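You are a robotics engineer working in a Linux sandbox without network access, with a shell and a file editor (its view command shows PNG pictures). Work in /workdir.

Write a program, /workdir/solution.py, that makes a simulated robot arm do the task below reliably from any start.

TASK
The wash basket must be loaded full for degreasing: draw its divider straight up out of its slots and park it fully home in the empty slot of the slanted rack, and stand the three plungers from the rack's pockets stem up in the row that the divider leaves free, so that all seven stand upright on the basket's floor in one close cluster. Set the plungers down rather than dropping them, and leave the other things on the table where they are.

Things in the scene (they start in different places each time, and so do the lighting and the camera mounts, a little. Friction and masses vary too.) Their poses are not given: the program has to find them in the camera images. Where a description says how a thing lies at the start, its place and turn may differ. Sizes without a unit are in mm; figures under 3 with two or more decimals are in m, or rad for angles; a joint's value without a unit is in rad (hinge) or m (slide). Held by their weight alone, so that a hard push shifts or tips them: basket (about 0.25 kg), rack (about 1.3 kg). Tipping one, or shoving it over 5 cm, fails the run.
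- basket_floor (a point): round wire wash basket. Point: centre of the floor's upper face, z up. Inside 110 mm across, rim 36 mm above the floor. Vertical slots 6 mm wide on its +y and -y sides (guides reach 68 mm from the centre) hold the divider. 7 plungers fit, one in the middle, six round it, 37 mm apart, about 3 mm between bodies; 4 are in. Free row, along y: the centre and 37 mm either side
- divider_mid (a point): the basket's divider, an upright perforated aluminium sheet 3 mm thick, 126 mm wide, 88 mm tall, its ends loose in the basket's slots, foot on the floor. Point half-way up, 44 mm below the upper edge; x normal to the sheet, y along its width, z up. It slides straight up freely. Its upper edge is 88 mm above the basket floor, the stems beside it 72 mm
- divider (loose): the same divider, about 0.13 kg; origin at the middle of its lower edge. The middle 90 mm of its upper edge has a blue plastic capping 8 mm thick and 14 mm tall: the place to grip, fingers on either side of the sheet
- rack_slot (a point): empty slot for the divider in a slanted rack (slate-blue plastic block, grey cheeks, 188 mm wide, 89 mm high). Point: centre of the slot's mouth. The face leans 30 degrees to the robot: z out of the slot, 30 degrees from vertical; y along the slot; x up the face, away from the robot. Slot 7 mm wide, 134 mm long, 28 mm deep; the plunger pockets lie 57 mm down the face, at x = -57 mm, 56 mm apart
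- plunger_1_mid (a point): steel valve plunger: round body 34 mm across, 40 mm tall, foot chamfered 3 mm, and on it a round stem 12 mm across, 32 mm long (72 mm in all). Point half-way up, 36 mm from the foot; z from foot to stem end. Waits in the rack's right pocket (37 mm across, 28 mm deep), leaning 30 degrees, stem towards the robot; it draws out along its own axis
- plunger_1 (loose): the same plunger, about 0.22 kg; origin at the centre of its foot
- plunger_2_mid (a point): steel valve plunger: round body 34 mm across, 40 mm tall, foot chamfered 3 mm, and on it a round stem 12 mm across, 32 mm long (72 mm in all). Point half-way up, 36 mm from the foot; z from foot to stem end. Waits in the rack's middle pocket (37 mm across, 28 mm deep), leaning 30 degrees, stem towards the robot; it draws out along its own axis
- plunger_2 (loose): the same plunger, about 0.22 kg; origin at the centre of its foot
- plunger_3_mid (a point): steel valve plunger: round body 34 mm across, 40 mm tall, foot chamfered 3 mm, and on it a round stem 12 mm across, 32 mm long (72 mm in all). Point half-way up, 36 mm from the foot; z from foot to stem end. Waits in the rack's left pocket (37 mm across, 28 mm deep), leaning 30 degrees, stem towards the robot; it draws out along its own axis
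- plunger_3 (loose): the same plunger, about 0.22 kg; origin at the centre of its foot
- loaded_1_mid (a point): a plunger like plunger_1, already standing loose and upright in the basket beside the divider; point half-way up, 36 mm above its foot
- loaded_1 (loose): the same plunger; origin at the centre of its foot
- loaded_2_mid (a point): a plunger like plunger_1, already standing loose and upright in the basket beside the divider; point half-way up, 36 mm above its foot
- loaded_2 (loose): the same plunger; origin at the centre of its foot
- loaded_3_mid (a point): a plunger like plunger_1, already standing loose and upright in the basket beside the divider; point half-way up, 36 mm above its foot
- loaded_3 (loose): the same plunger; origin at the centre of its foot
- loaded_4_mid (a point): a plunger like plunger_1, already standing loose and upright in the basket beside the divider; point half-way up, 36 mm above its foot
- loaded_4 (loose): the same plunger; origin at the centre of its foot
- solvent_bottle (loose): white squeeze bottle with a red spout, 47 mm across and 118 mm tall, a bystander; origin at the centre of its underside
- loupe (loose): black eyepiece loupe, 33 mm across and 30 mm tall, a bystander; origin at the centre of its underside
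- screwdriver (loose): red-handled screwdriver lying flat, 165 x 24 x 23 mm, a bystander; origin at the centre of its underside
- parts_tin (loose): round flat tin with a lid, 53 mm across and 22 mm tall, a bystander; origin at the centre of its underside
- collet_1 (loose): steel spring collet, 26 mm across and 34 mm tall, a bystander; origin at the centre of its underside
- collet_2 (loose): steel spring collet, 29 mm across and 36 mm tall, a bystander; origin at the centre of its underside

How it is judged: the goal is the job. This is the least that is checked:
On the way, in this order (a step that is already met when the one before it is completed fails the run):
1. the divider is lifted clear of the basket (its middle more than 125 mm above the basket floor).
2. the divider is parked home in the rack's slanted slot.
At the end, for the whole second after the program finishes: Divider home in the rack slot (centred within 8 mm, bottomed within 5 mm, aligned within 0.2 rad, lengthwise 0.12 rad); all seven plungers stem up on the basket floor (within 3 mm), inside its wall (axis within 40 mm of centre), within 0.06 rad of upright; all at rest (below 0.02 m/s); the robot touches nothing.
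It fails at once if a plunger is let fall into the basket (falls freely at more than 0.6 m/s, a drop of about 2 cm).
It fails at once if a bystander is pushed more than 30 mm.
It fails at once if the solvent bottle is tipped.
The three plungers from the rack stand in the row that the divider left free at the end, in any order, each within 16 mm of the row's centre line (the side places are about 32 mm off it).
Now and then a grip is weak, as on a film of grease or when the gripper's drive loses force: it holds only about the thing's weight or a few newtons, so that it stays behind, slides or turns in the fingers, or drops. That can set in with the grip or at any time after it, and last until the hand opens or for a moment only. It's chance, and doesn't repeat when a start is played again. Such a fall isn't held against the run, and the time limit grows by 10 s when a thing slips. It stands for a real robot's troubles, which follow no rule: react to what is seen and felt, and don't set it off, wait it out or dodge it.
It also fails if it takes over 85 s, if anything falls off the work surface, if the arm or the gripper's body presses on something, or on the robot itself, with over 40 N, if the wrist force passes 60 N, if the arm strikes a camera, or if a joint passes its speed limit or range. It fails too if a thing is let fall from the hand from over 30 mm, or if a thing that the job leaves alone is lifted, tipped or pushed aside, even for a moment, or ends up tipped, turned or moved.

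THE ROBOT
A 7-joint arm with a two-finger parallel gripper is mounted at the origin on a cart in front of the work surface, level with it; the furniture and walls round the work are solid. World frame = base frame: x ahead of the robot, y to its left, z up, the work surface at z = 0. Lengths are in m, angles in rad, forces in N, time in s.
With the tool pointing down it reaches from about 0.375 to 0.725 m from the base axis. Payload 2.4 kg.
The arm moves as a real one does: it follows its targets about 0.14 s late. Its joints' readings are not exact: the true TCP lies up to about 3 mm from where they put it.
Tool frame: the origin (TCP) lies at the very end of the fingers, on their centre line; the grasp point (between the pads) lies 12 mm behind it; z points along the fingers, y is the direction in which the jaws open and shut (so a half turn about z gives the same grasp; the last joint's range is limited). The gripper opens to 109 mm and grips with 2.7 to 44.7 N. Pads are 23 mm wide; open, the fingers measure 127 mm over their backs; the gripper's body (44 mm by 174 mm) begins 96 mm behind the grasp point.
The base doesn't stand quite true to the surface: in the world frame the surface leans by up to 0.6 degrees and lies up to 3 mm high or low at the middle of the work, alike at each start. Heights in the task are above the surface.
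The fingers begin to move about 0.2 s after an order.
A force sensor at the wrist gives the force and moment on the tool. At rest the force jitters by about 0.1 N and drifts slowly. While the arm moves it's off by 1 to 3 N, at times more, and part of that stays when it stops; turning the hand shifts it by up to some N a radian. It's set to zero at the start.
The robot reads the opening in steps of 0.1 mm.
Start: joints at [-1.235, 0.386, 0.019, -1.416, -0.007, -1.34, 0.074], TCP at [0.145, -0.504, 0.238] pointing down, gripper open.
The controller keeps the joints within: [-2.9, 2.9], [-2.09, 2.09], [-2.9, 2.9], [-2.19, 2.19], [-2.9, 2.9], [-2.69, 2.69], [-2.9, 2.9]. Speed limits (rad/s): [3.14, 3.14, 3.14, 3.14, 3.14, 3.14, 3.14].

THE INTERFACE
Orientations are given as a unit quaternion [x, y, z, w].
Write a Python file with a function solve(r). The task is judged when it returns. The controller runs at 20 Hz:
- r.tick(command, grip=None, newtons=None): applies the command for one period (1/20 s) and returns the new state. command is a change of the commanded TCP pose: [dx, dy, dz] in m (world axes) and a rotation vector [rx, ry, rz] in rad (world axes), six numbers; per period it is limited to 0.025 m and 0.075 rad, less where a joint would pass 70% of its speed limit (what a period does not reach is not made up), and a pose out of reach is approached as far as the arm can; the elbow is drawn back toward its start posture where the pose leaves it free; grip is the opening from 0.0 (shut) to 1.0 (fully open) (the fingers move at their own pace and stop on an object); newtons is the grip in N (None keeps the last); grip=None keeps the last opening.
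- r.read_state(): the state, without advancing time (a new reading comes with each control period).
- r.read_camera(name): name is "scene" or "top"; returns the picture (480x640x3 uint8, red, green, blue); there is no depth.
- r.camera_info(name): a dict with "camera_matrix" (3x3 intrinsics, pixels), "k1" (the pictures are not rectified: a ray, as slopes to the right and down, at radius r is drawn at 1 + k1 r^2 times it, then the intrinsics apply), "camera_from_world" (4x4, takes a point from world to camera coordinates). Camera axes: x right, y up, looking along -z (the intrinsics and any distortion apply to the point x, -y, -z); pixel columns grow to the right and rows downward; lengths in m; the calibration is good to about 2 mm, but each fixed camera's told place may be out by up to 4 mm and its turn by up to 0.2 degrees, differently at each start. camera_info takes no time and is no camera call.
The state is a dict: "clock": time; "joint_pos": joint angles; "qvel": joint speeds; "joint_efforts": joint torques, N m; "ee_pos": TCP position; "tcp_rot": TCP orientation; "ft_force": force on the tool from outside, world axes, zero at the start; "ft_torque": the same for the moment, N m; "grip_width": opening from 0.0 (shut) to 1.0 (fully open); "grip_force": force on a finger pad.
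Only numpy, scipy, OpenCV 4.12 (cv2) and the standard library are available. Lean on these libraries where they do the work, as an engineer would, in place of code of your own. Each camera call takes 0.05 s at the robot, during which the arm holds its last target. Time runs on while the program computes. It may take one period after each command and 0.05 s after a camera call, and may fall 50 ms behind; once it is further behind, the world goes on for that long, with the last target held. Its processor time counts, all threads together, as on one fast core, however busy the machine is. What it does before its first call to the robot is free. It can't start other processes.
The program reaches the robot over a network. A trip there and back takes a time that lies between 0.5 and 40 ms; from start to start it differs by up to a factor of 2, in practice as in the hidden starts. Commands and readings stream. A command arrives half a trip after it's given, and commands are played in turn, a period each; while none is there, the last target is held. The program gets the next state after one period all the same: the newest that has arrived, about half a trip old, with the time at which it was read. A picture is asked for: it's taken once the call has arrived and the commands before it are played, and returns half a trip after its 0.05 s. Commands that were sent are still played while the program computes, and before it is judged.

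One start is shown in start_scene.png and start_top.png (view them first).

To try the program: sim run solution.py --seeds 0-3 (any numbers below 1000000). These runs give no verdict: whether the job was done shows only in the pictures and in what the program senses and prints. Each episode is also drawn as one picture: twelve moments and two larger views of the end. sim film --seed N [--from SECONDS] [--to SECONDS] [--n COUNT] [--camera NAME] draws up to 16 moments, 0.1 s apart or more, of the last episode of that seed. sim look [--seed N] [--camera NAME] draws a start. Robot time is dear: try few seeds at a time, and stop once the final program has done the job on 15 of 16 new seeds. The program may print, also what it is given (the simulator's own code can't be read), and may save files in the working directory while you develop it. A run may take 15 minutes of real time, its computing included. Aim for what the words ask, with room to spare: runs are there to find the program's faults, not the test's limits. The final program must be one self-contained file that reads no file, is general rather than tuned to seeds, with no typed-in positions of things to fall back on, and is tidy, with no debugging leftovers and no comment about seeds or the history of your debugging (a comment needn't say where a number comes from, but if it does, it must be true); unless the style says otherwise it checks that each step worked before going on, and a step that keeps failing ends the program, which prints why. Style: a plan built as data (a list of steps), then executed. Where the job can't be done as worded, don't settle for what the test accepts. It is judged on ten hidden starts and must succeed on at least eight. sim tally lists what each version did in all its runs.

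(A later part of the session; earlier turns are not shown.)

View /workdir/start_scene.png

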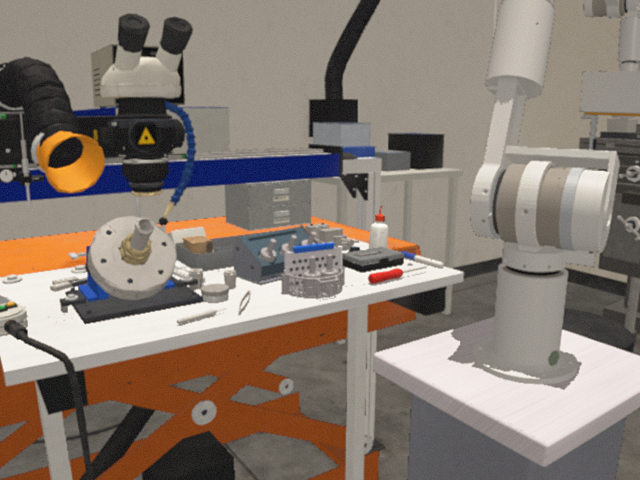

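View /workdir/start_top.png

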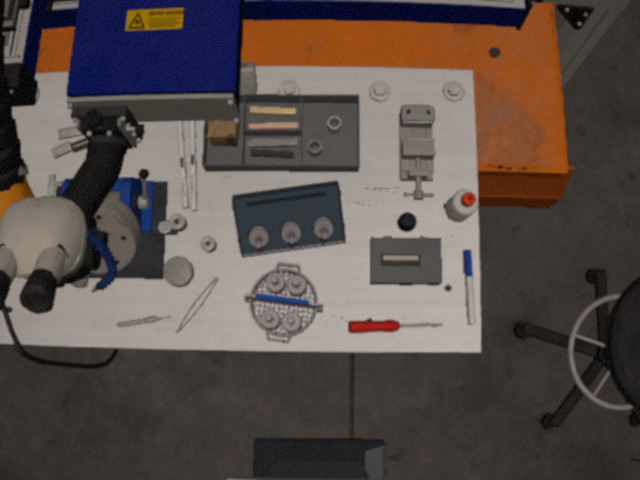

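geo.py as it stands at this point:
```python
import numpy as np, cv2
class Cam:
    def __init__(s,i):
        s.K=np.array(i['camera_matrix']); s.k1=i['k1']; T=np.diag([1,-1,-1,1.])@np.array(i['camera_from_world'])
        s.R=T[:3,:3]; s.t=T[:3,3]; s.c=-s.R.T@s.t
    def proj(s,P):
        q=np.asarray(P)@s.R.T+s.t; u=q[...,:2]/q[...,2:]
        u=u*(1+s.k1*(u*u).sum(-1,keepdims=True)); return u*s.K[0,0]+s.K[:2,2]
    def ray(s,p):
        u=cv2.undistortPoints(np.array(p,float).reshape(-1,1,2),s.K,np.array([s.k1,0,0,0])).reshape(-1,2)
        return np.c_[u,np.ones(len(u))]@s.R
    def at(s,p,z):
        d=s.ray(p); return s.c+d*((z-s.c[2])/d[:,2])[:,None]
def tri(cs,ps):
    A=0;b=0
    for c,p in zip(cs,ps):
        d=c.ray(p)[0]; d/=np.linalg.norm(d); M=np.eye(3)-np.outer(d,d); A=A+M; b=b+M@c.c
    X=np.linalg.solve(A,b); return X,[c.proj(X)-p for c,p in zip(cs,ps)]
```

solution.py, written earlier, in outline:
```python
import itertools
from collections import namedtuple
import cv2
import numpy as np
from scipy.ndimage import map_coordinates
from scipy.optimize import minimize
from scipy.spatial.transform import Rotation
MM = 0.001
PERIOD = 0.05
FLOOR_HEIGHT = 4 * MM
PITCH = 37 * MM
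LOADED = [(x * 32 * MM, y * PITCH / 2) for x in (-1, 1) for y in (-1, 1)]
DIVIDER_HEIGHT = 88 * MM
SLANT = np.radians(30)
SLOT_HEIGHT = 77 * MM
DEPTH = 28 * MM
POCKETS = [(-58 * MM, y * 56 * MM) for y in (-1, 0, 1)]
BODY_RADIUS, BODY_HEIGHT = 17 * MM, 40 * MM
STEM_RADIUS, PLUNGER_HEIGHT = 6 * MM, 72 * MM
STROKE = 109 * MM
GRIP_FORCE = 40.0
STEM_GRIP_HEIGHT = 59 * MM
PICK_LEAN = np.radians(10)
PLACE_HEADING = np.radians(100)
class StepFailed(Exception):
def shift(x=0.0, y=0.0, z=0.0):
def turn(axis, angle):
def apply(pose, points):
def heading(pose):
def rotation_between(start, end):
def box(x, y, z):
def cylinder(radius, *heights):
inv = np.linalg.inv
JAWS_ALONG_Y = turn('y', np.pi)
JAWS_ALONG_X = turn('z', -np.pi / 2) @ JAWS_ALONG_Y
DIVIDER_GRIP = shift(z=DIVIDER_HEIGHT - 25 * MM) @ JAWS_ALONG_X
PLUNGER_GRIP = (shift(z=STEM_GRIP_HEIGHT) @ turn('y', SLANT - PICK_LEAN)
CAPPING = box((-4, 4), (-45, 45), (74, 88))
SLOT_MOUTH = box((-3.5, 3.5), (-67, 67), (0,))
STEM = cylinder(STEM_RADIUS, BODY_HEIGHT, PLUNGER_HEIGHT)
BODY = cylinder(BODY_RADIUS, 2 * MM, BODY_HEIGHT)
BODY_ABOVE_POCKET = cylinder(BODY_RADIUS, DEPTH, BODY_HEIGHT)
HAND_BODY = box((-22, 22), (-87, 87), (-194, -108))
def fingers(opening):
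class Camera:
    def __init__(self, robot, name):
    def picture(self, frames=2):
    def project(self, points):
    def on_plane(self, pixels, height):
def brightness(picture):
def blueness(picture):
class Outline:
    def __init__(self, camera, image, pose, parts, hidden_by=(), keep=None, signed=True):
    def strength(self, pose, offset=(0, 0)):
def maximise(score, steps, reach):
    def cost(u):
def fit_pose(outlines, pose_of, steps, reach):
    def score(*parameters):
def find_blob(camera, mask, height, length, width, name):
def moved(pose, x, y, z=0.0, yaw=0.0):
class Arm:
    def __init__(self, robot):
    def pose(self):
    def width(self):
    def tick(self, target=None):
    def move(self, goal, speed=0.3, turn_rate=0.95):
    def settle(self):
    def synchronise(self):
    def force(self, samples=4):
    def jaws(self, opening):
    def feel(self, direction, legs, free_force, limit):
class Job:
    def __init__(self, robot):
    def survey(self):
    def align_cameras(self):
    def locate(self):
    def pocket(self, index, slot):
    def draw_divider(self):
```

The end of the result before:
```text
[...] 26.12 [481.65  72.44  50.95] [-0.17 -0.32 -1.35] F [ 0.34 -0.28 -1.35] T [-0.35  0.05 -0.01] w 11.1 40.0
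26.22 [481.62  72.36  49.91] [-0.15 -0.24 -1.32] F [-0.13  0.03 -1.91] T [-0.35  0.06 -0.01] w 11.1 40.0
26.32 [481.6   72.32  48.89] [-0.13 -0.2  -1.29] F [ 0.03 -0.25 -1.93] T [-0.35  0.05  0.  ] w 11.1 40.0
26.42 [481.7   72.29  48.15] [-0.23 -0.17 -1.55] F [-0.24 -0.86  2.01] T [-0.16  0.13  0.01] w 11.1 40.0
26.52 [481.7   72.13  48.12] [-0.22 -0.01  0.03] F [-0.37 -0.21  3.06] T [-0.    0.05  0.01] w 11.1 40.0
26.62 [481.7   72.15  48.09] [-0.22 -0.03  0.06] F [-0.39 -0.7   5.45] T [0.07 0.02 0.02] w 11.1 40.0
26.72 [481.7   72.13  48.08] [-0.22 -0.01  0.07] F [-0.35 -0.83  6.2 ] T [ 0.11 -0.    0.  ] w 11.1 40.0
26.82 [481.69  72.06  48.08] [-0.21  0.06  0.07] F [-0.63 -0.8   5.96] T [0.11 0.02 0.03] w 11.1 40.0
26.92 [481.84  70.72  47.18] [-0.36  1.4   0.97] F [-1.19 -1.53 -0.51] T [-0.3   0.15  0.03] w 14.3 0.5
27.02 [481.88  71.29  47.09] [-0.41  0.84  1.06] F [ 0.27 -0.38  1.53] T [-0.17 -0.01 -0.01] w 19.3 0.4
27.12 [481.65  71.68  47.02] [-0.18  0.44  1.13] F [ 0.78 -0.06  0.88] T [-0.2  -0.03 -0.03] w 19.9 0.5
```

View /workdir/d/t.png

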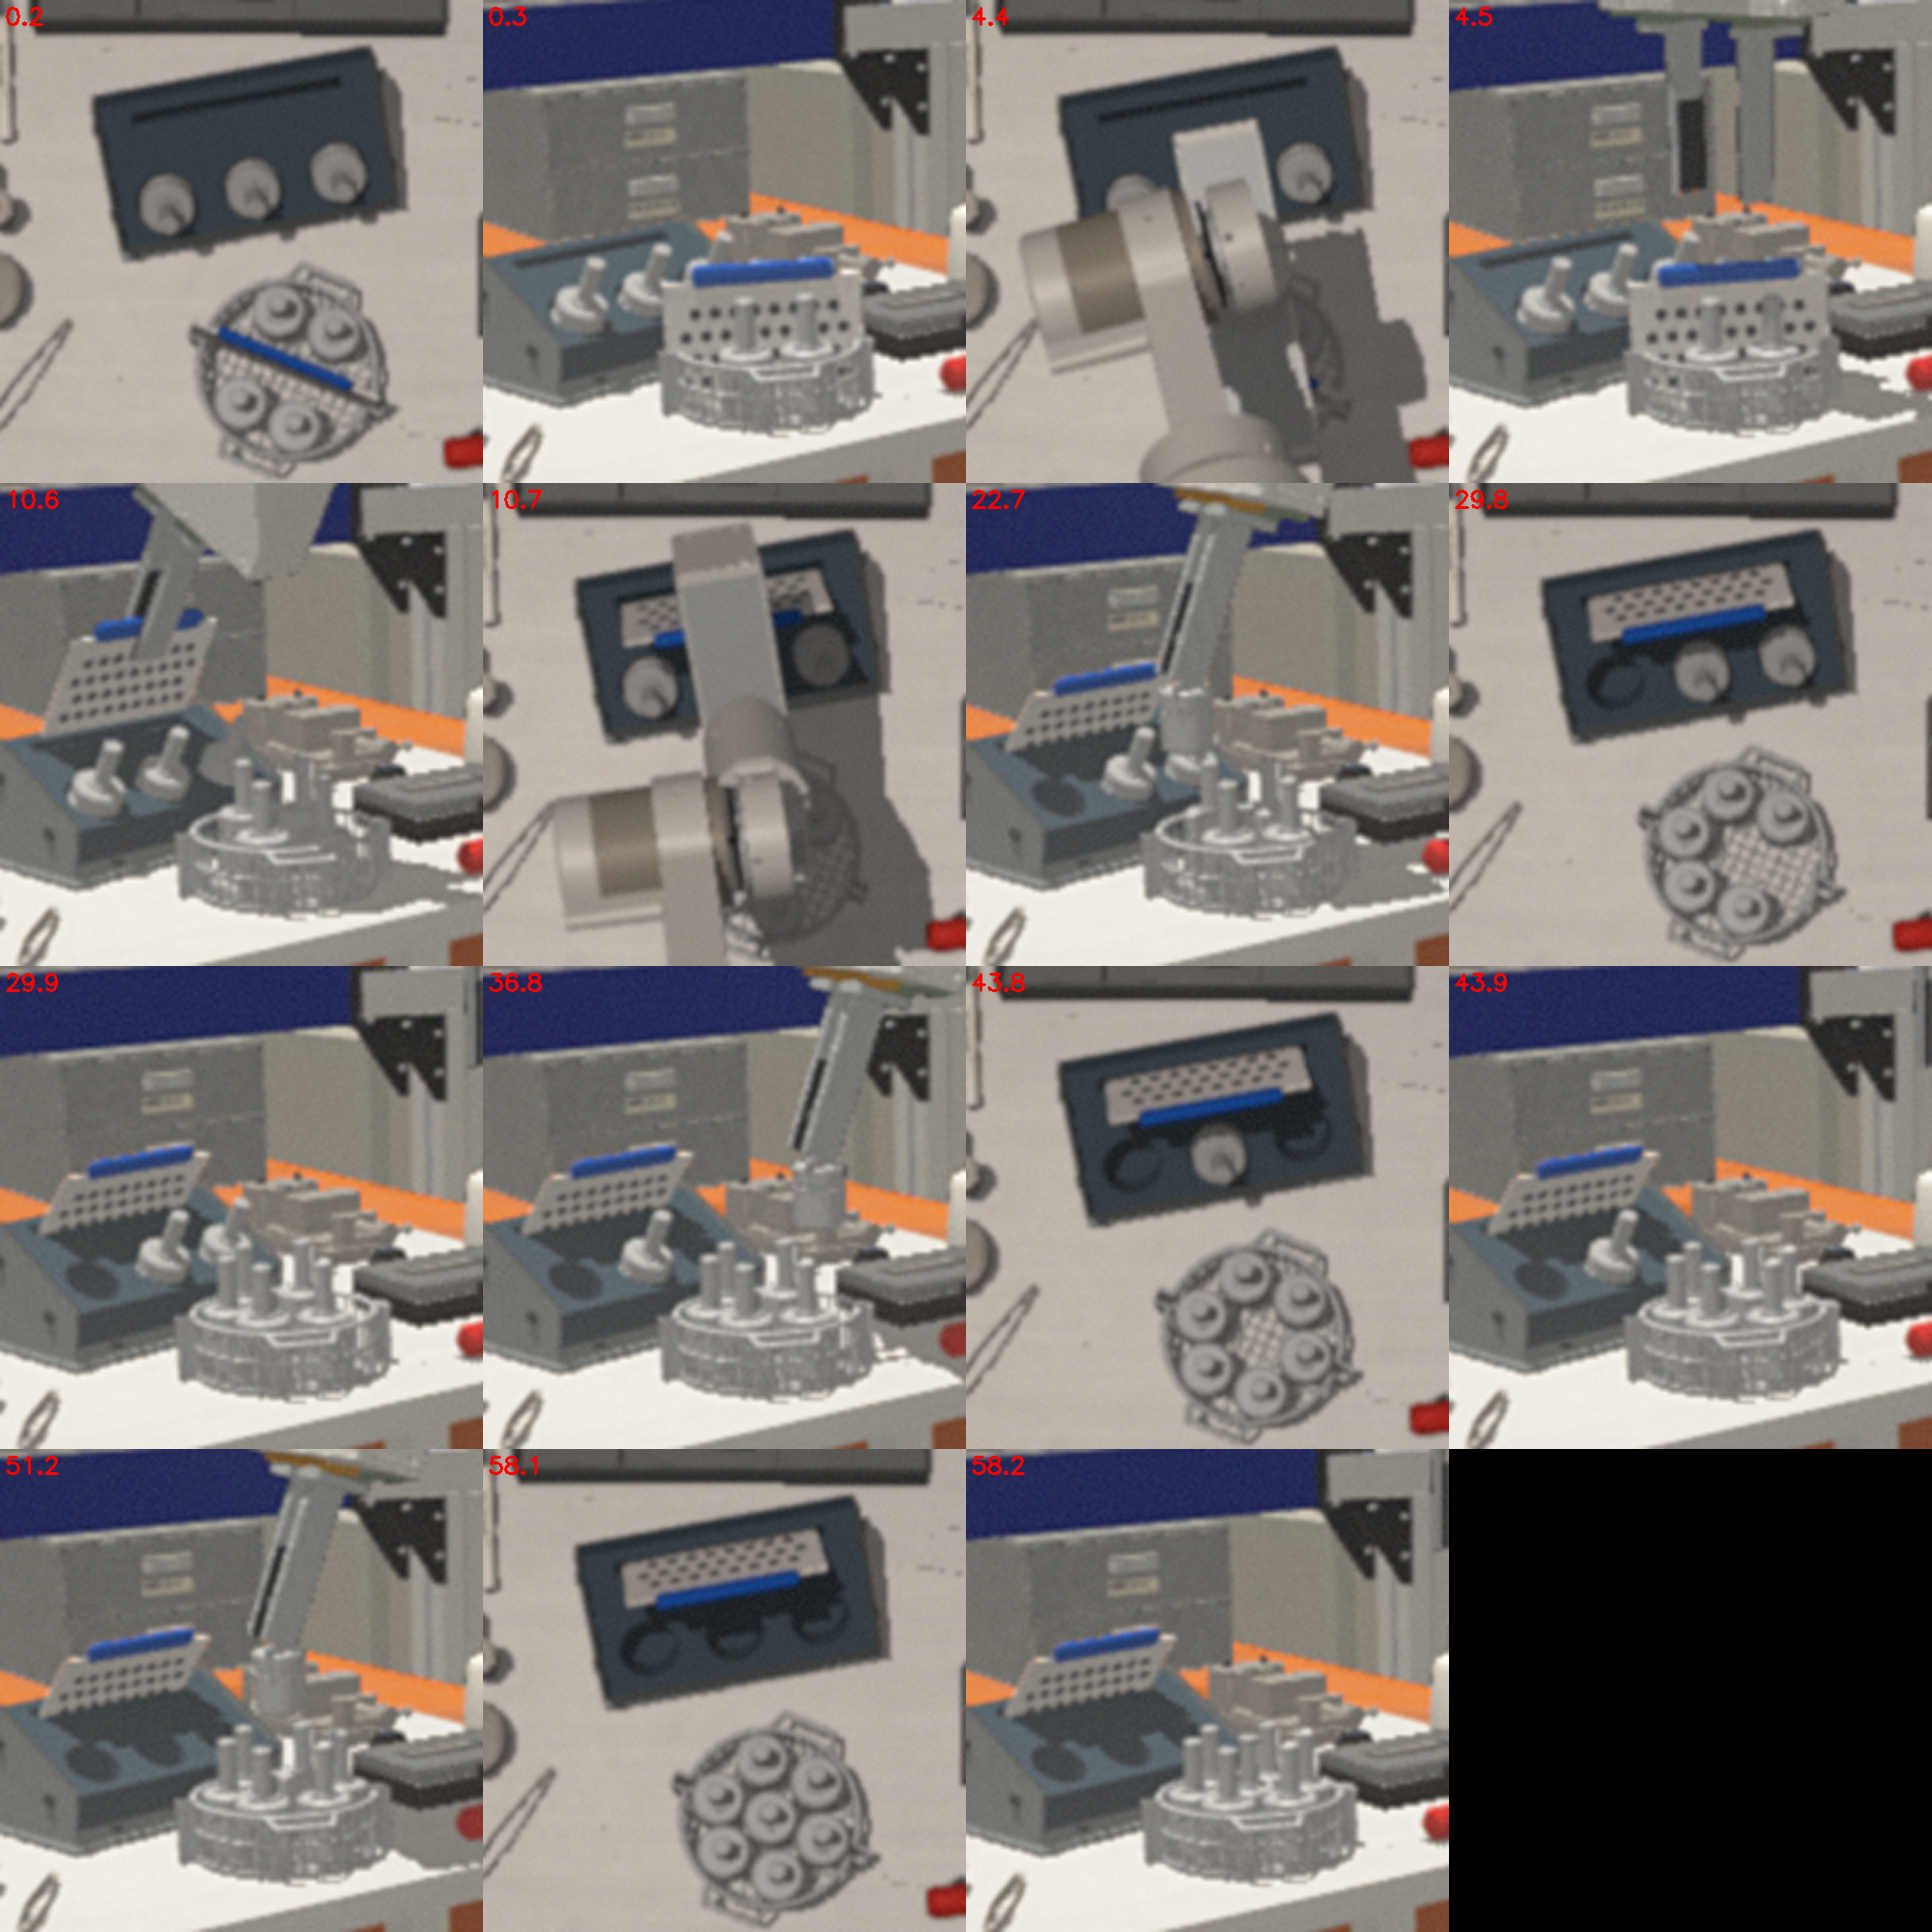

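```bash
cd /workdir; cat > off.py <<'E'
import pickle,glob,sys,cv2,numpy as np
import solution as S
from solution import *
np.set_printoptions(precision=2,suppress=True,linewidth=170)
class Fake:
    def __init__(s,L): s.L=L
    def camera_info(s,n): return s.L['info'][n]
def load(f):
    L=pickle.load(open(f,'rb')); out=[]
    for n,s,p,K in L['pics']:
        c=Camera(Fake(L),n); c.matrix=[q[3] for q in L['pics'] if q[0]==n][-1]
        h=shift(*s['ee_pos']); h[:3,:3]=Rotation.from_quat(s['tcp_rot']).as_matrix(); out.append((c,s,p.astype(np.float32),h))
    return L,out
def draw(c,p,items,centre,R=45,Z=7):
    o=(c.project(np.array(centre))-R).astype(int)
    im=cv2.resize(p[o[1]:o[1]+2*R,o[0]:o[0]+2*R],None,fx=Z,fy=Z,interpolation=cv2.INTER_CUBIC).clip(0,255).astype(np.uint8)
    for ol,pose in items:
        for q in (c.project(apply(pose,ol.samples[:,0]))-o+.5)*Z-.5: cv2.circle(im,tuple(np.round(q).astype(int)),1,(255,0,0),-1)
    return im
def sheet(A,n=3,name='d/t.png'):
    while len(A)%n: A.append(A[0]*0)
    cv2.imwrite(name,np.vstack([np.hstack(A[i:i+n]) for i in range(0,len(A),n)])[...,::-1])
E
cat > t1.py <<'E'
from off import *
from geo import Cam,tri
L,P=load('d/r_214677860.pkl')
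B=shift(.4671,.035,.0019)@turn('z',-.3927)
A=[]
for k in(0,7,10,13):
    c,s,p,h=P[k]; it=[]
    for xy in LOADED+[(0,.0358),(0,-.0358),(0,0)]:
        e=B@shift(*xy); row=[]
        for sg in(True,False):
            ol=[Outline(c,brightness(p),e,[cylinder(.016,.04)],signed=sg),Outline(c,brightness(p),e,[cylinder(.006,.072)],signed=sg)]
            q,st=fit_pose(ol,lambda x,y:e@shift(x,y),(.0015,.0015),(2,2)); row+=[(inv(e)@q)[:2,3]*1e3,round(st,2)]
            if sg: it+=[(o,q) for o in ol]
        print(k,xy,*row)
    A.append(draw(c,p,it,B[:3,3]+(0,0,.04)))
for k in(4,5):
    c,s,p,h=P[k]; e=h@inv(DIVIDER_GRIP)
    A.append(draw(c,p,[(Outline(c,brightness(p),e,[x]),e) for x in(CAPPING,box((-1.5,1.5),(-63,63),(0,88)))],apply(e,(0,0,.05))))
for k in(6,9,12):
    c,s,p,h=P[k]; e=h@inv(PLUNGER_GRIP)
    A.append(draw(c,p,[(Outline(c,brightness(p),e,[BODY,STEM]),e)]+[(Outline(c,brightness(p),h,[x]),h) for x in fingers(.0111)],apply(e,(0,0,.04))))
sheet(A)
cs=Cam(L['info']['top']),Cam(L['info']['scene'])
D=pickle.load(open(sorted(glob.glob('d/g_*'))[0],'rb'))
print(cs[0].at([(115,265)],.25),cs[0].at([(90,240)],.4),cs[0].at([(90,240)],.3))
E
python3 t1.py
```

View /workdir/d/t.png

```text
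0 (-0.032, -0.0185) [-1.09 -1.69] 1.23 [-0.72 -1.13] 1.7
0 (-0.032, 0.0185) [-0.98 -1.35] 1.4 [-1.34 -1.36] 1.69
0 (0.032, -0.0185) [-0.03 -1.61] 1.48 [-0.07 -1.29] 1.69
0 (0.032, 0.0185) [-0.27 -1.38] 1.63 [-0.84 -0.01] 1.73
0 (0, 0.0358) [ 3.9  -0.42] 0.11 [-2.53  0.37] 1.36
0 (0, -0.0358) [ 9.37 -1.43] 0.23 [-1.   -3.61] 1.39
0 (0, 0) [ 5.78 -6.66] 0.17 [-1.65  0.93] 1.4
7 (-0.032, -0.0185) [-1.13 -1.68] 1.21 [-0.67 -1.17] 1.69
7 (-0.032, 0.0185) [-0.38 -1.13] 1.59 [-0.21 -0.98] 1.88
7 (0.032, -0.0185) [-0.04 -1.57] 1.49 [-0.25 -1.25] 1.73
7 (0.032, 0.0185) [-0.29 -1.42] 1.61 [-1.16 -0.03] 1.74
7 (0, 0.0358) [-1.77 -1.61] 1.52 [-1.83 -1.45] 1.84
7 (0, -0.0358) [-0.24 -1.48] 0.97 [ 4.28 -1.35] 1.35
7 (0, 0) [-0.25 -4.52] 1.04 [-1.12  1.49] 1.42
10 (-0.032, -0.0185) [-0.95 -1.7 ] 1.25 [-0.39 -1.44] 1.75
10 (-0.032, 0.0185) [-0.39 -1.13] 1.59 [-0.22 -1.01] 1.89
10 (0.032, -0.0185) [-0.04 -1.58] 1.47 [ 0.16 -1.23] 1.73
10 (0.032, 0.0185) [-0.26 -1.39] 1.63 [-1.24 -0.04] 1.74
10 (0, 0.0358) [-1.77 -1.56] 1.54 [-1.89 -1.38] 1.84
10 (0, -0.0358) [-0.92 -2.25] 1.32 [ 0.22 -2.2 ] 1.69
10 (0, 0) [-0.18 -4.63] 1.19 [-1.2   1.45] 1.43
13 (-0.032, -0.0185) [-0.43 -1.4 ] 1.56 [-0.2  -1.43] 1.91
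13 (-0.032, 0.0185) [-0.3  -1.26] 1.6 [-0.24 -1.02] 1.9
13 (0.032, -0.0185) [-0.33 -1.72] 1.5 [-0.3  -1.02] 1.72
13 (0.032, 0.0185) [-0.32 -1.3 ] 1.63 [-1.38 -0.04] 1.75
13 (0, 0.0358) [-1.95 -1.42] 1.52 [-1.91 -1.24] 1.84
13 (0, -0.0358) [-0.94 -1.62] 1.56 [ 0.29 -1.85] 1.9
13 (0, 0) [-0.73 -1.58] 1.71 [-0.17 -1.5 ] 1.96
[[0.51 0.33 0.25]] [[0.52 0.33 0.4 ]] [[0.54 0.36 0.3 ]]
```

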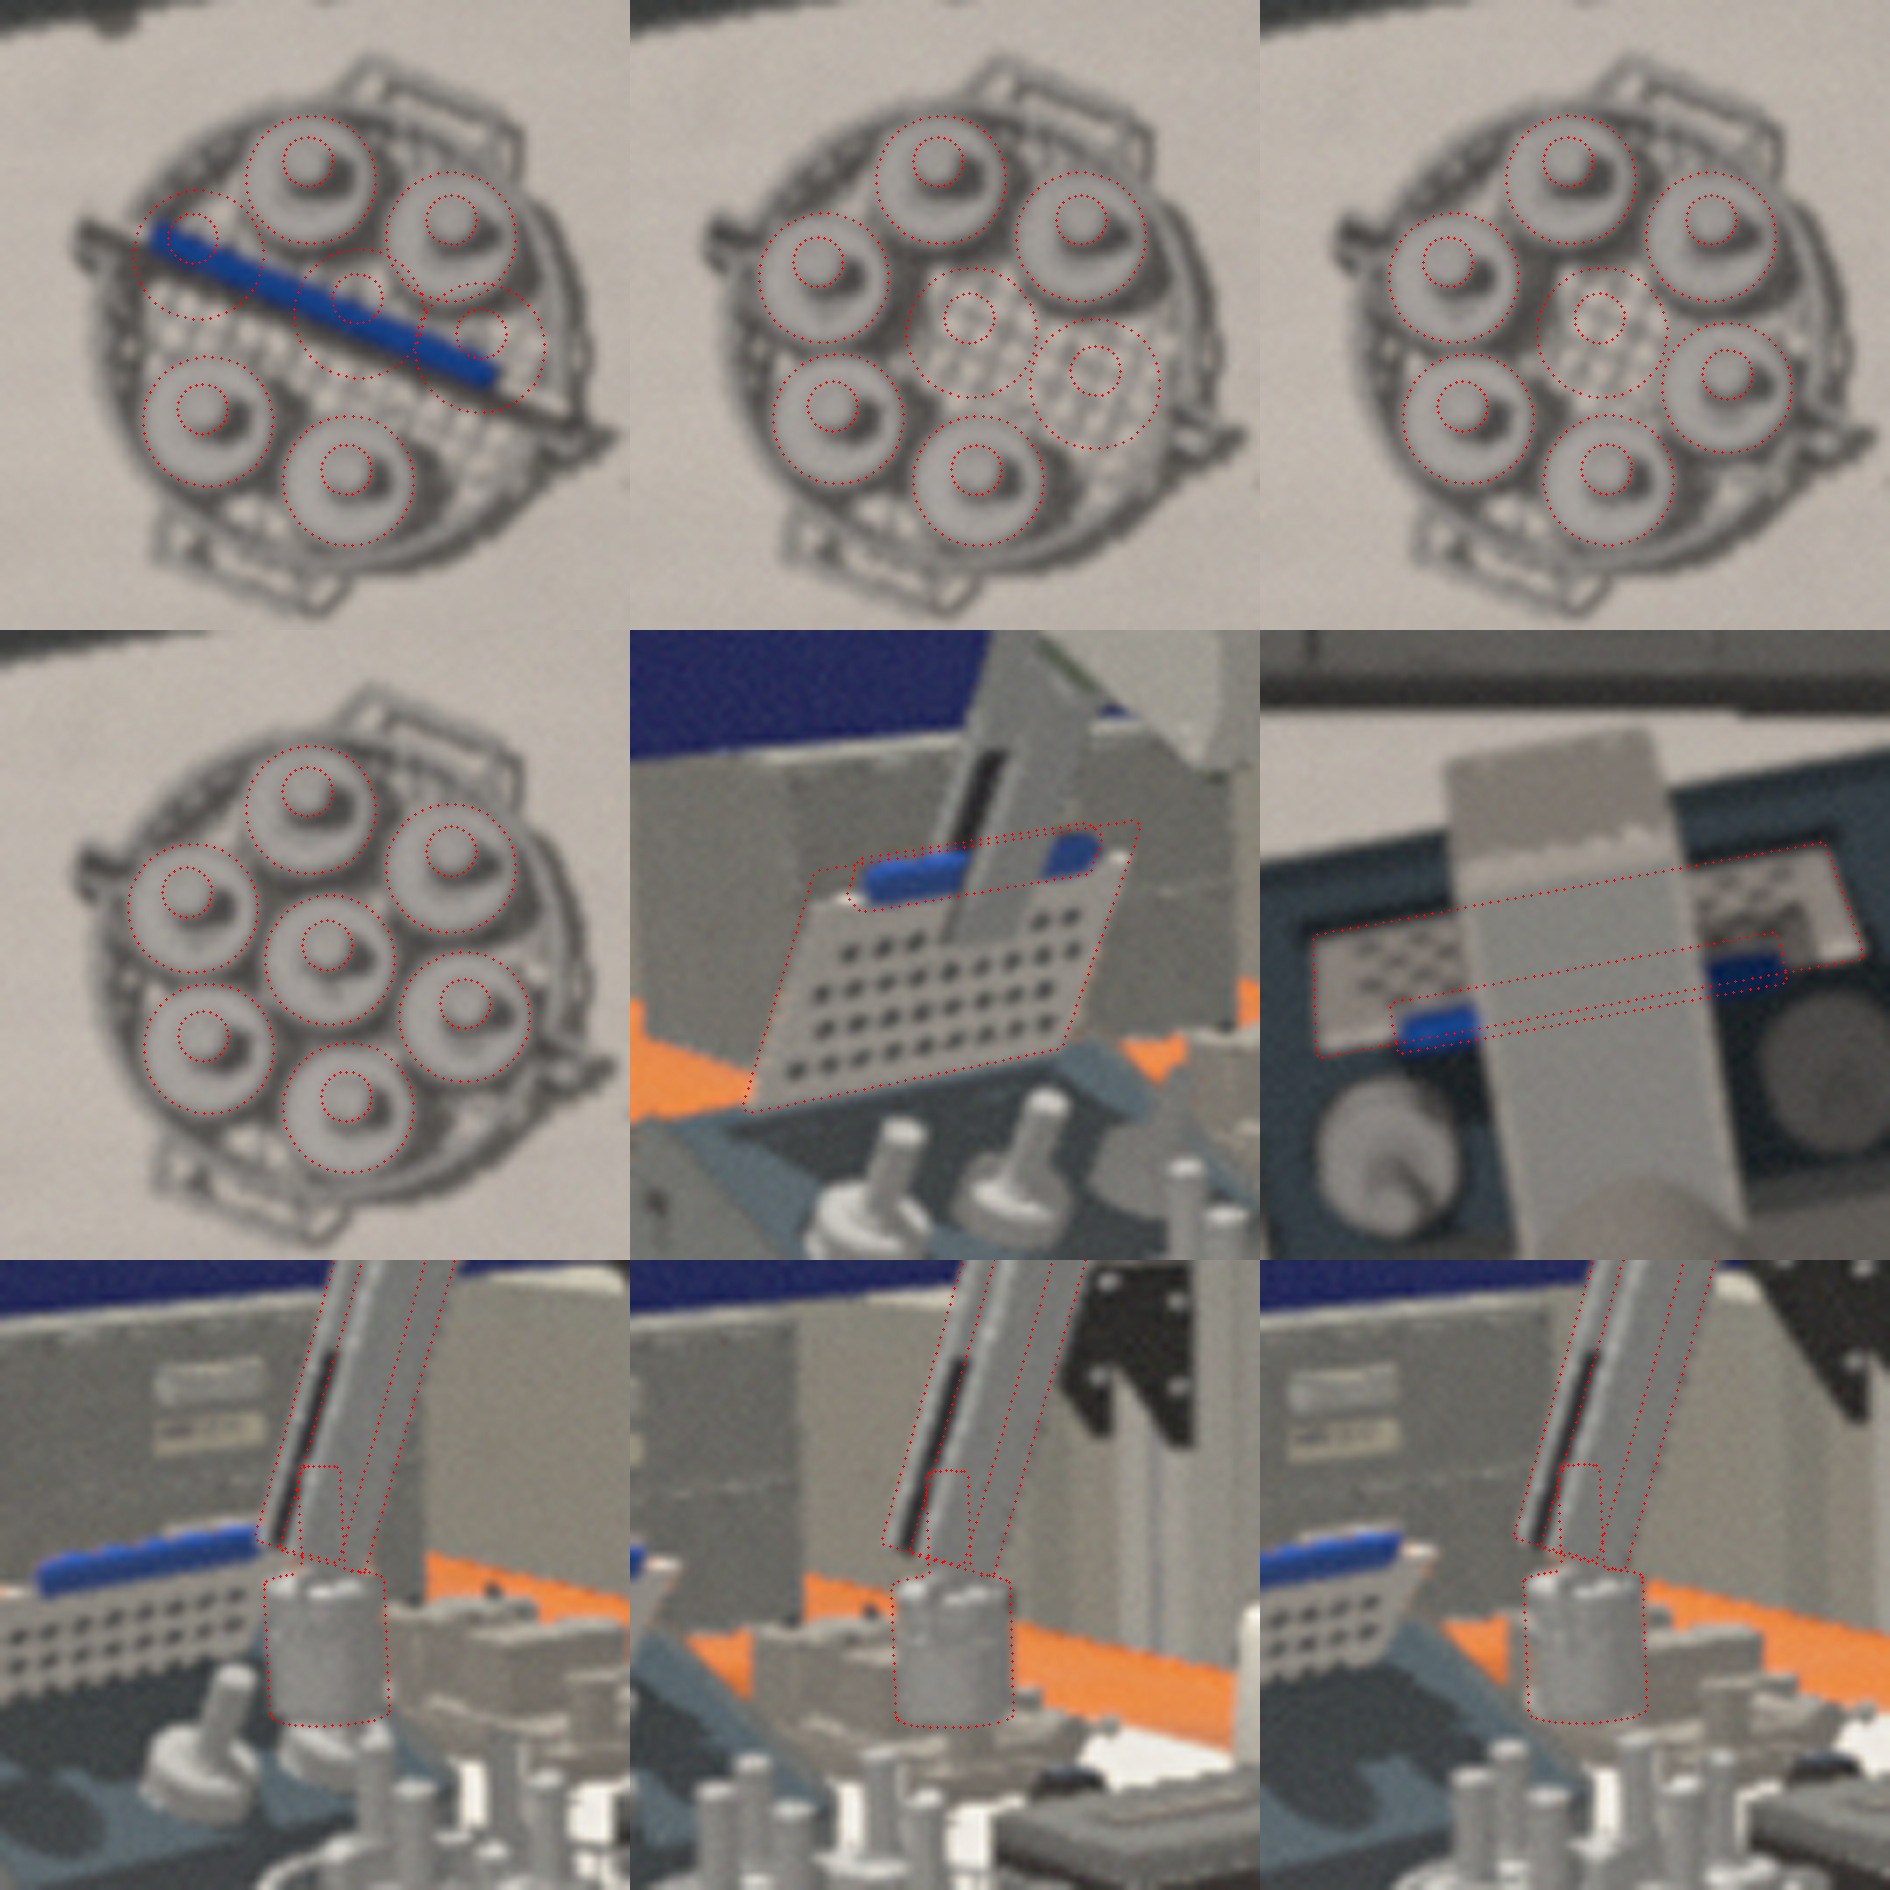

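```bash
cd /workdir; cat > t2.py <<'E'
from off import *
L,P=load('d/r_214677860.pkl')
def difference(a,b): return np.minimum(np.linalg.norm(cv2.GaussianBlur(a-b,(0,0),.5),axis=2),40)
A=[]
for k,b in((6,1),(9,8),(12,11)):
    c,s,p,h=P[k]; e=h@inv(PLUNGER_GRIP); blocks=[apply(h,x) for x in fingers(.0111)]
    d=difference(p,P[b][2]); piv=shift(z=.059)
    for nm,ims in(('diff',[(d,True)]),('col',[(p[...,i].copy(),False) for i in(0,2)]),('both',[(d,True)]+[(p[...,i].copy(),False) for i in(0,2)])):
        ol=[Outline(c,im,e,[BODY],blocks,signed=sg,keep=lambda q:q[2]<.038) for im,sg in ims]
        q,st=fit_pose(ol,lambda x,z:e@shift(x,0,z),(.002,.002),(2,2))
        q2,st2=fit_pose(ol,lambda x,z,a:e@piv@shift(x,0,z)@turn('y',a)@inv(piv),(.002,.003,.07),(1,3,5))
        print(k,nm,(inv(e)@q)[:3,3]*1e3,st,(inv(e)@q2)[:3,3]*1e3,rotation_between(np.eye(4),inv(e)@q2)[1],st2)
    A.append(draw(c,np.dstack([d*6]*3),[(ol[0],q)],apply(e,(0,0,.04))))
SHEET=box((-1.5,1.5),(-63,63),(0,80))
(c1,s,p1,h),(c2,_,p2,_)=P[4],P[5]; e=h@inv(DIVIDER_GRIP)
low=lambda q:q[2]<.06
ol=[Outline(c1,brightness(p1),e,[SHEET],keep=lambda q:q[2]<.001),Outline(c2,brightness(p2),e,[SHEET],[apply(h,HAND_BODY)],keep=low)]
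cap=[Outline(c1,blueness(p1),e,[CAPPING],[apply(h,x) for x in fingers(.0076)])]
piv=shift(z=.081)
for o in(ol,ol+cap):
  q,st=fit_pose(o,lambda x,y,z,a:e@piv@shift(x,y,z)@turn('x',a)@inv(piv),(.002,.002,.003,.06),(1,1,2,2)); print((inv(e)@q)[:3,3]*1e3,rotation_between(np.eye(4),inv(e)@q)[0],st)
A+=[draw(c1,p1,[(ol[0],q),(cap[0],q)],apply(e,(0,0,.05))),draw(c2,p2,[(ol[1],q)],apply(e,(0,0,.05)))]
slot=shift(.6332,.0668,.0761)@turn('z',.18767)@turn('y',-SLANT)
c,s,p,h=P[0]
parts=[apply(slot@shift(*xy,-DEPTH),x) for xy in POCKETS for x in(BODY_ABOVE_POCKET,STEM)]
A.append(draw(c,p,[(Outline(c,brightness(p),np.eye(4),parts+[apply(slot,SLOT_MOUTH)]),np.eye(4))],apply(slot,(-.03,0,0))))
sheet(A)
e=slot@shift(z=-DEPTH)
for k in (7,13):
  (c2,_,p2,_),(c1,_,p1,_)=P[k],P[k+1]
  o=[Outline(c,blueness(p),e,[CAPPING]) for c,p in((c1,p1),(c2,p2))]
  q,st=fit_pose(o,lambda x,y,z,a:e@piv@shift(x,y,z)@turn('x',a)@inv(piv),(.003,.003,.003,.06),(2,1,2,0)); print('home',(inv(piv)@inv(e)@q@piv)[:3,3]*1e3,rotation_between(np.eye(4),inv(e)@q)[0],st)
E
python3 t2.py
```

View /workdir/d/t.png

```text
6 diff [1.98 0.   1.39] 0.8635916099824419 [ 7.78 -0.   -7.45] -0.24116897318070762 1.198256961975321
6 col [ 0.15  0.   -0.03] 1.5110805968976866 [ 3.03  0.   -8.25] -0.07670520858431737 1.7021990545281476
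6 both [ 1.78  0.   -0.56] 1.2766323761821556 [ 3.15  0.   -8.49] -0.06481904599497805 1.438762823958828
9 diff [ 1.59 -0.    0.39] 1.8055035893871505 [ 1.42 -0.    0.33] 0.00956808508692992 1.8077869974499745
9 col [1.75 0.   2.15] 1.5327339527363997 [ 1.11 -0.    1.75] 0.036535943954264745 1.5624329306715639
9 both [1.71 0.   1.62] 1.5978537440131932 [ 1.14 -0.    1.62] 0.03435711380436239 1.6192581023490196
12 diff [ 0.39  0.   -0.29] 1.2708080428928792 [-2.96 -0.   -0.67] 0.13898212533597112 1.4482496020160938
12 col [-0.72  0.    2.22] 1.2400823033395554 [-2.06  0.    1.74] 0.0493785005235478 1.2917789938784827
12 both [-0.6  -0.    0.71] 1.2305696858414992 [-2.3   0.    0.67] 0.07520238213771503 1.285778023921701
[-1.27  0.32 -0.81] 0.004173319644050971 2.5407038688959034
[-1.18  0.59 -0.42] 0.02447521199354096 2.2789459709330626
home [-11.37  -0.4    1.3 ] 0.038862614179415556 2.105317151799002
home [-11.35  -0.22   1.34] 0.042443123343945635 2.1059755504559194
```

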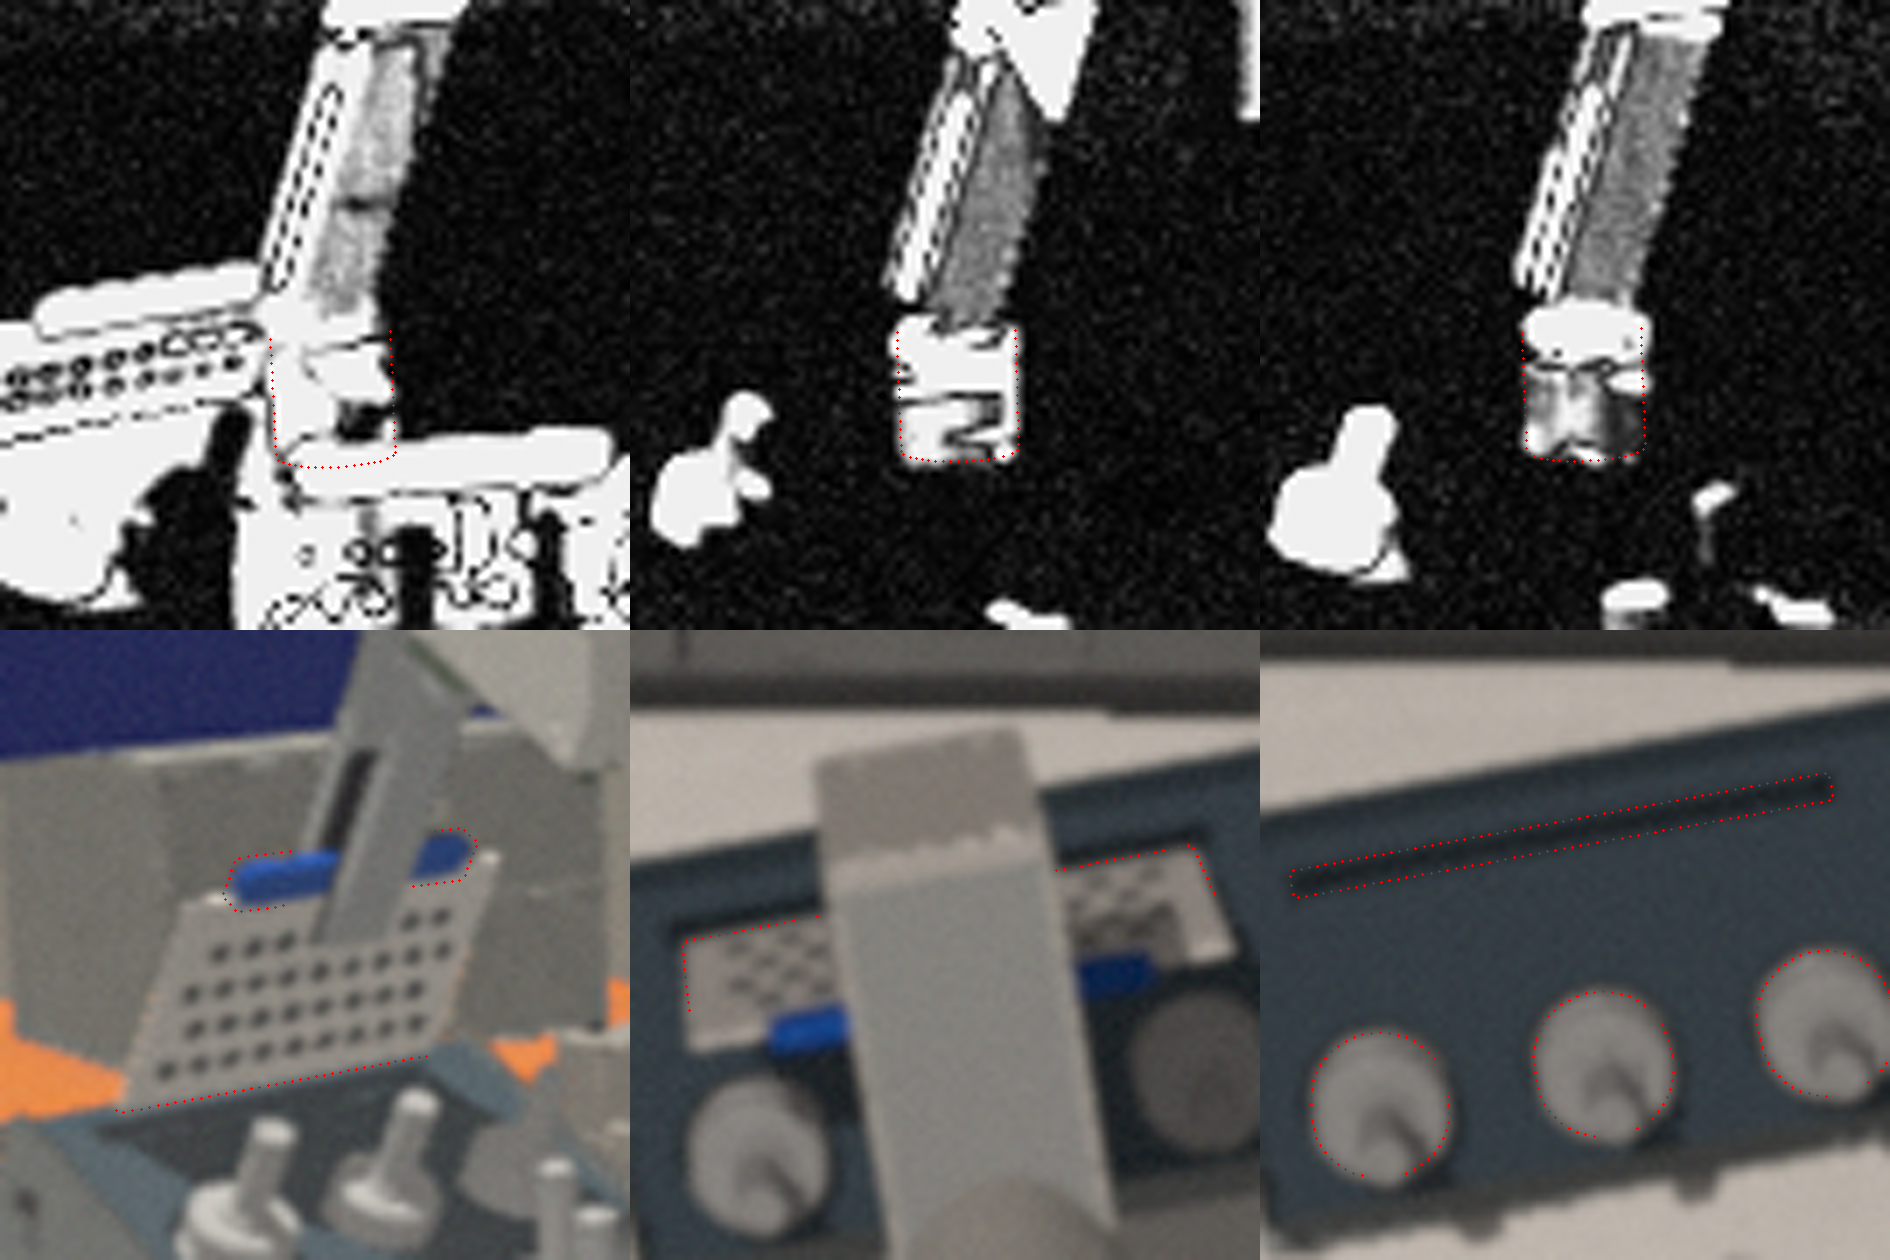

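```bash
cd /workdir; cat > t3.py <<'E'
from off import *
L,P=load('d/r_214677860.pkl')
def cap(hl,ht,hh,ch): 
    return np.vstack([box((-ht,ht),(-hl,hl),(81-hh+ch,81+hh-ch)),box((-ht+ch,ht-ch),(-hl,hl),(81-hh,81+hh))])
B=shift(.4671,.035,.0019)@turn('z',-.3927)
slot=shift(.6332,.0668,.0761)@turn('z',.18767)@turn('y',-SLANT); H=slot@shift(.002,0,-DEPTH)@turn('y',-.15)
piv=shift(z=.081);A=[]
for e,ks in((B,(0,1)),(H,(7,8))):
  res=[]
  for d in itertools.product((44,45),(3.5,4),(5,6,7),(0.01,2,3)):
    o=[Outline(P[k][0],blueness(P[k][2]),e,[cap(*d)]) for k in ks]
    q,st=fit_pose(o,lambda x,y,z,a,b:e@piv@shift(x,y,z)@turn('x',a)@turn('z',b)@inv(piv),(.002,.002,.002,.04,.04),(0,0,1,0,0))
    res.append((st,d,(inv(piv)@inv(e)@q@piv)[:3,3]*1e3,rotation_between(np.eye(4),inv(e)@q)*100,o,q))
  res.sort(key=lambda r:-r[0])
  for r in res[:5]: print(*r[:4])
  for k,o in zip(ks,res[0][4]): A.append(draw(P[k][0],P[k][2],[(o,res[0][5]),(Outline(P[k][0],blueness(P[k][2]),e,[box((-1.5,1.5),(-63,63),(0,81))]),e)],apply(e,(0,0,.06)),R=42,Z=9))
sheet(A,2)
E
python3 t3.py
```

View /workdir/d/t.png

```text
2.792107807055634 (44, 3.5, 6, 3) [-0.03 -0.09  0.22] [ 0.82 -0.    0.15]
2.780397946598772 (44, 3.5, 6, 2) [-0.02 -0.02  0.23] [ 0.76 -0.    0.13]
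2.7602510139606204 (44, 3.5, 5, 0.01) [-0.05 -0.02  0.31] [ 0.73 -0.    0.11]
2.75377401926228 (44, 3.5, 5, 2) [-0.04 -0.01  0.36] [ 0.85 -0.    0.12]
2.7484404714876387 (44, 3.5, 5, 3) [-0.04 -0.1   0.45] [ 0.99 -0.    0.35]
2.730311288547478 (44, 3.5, 5, 2) [-0.62 -0.26  2.72] [ 1.93  0.   -0.09]
2.7190228392546616 (44, 3.5, 6, 3) [-0.59 -0.22  2.73] [ 2.1   0.   -0.07]
2.7141347878075086 (44, 4, 5, 3) [-0.58 -0.3   2.86] [ 1.45 -0.    0.17]
2.703631715996152 (44, 3.5, 6, 2) [-0.65 -0.23  2.73] [ 1.98  0.   -0.04]
2.7032357842071053 (44, 4, 5, 2) [-0.66 -0.31  2.74] [ 1.95 -0.    0.02]
```

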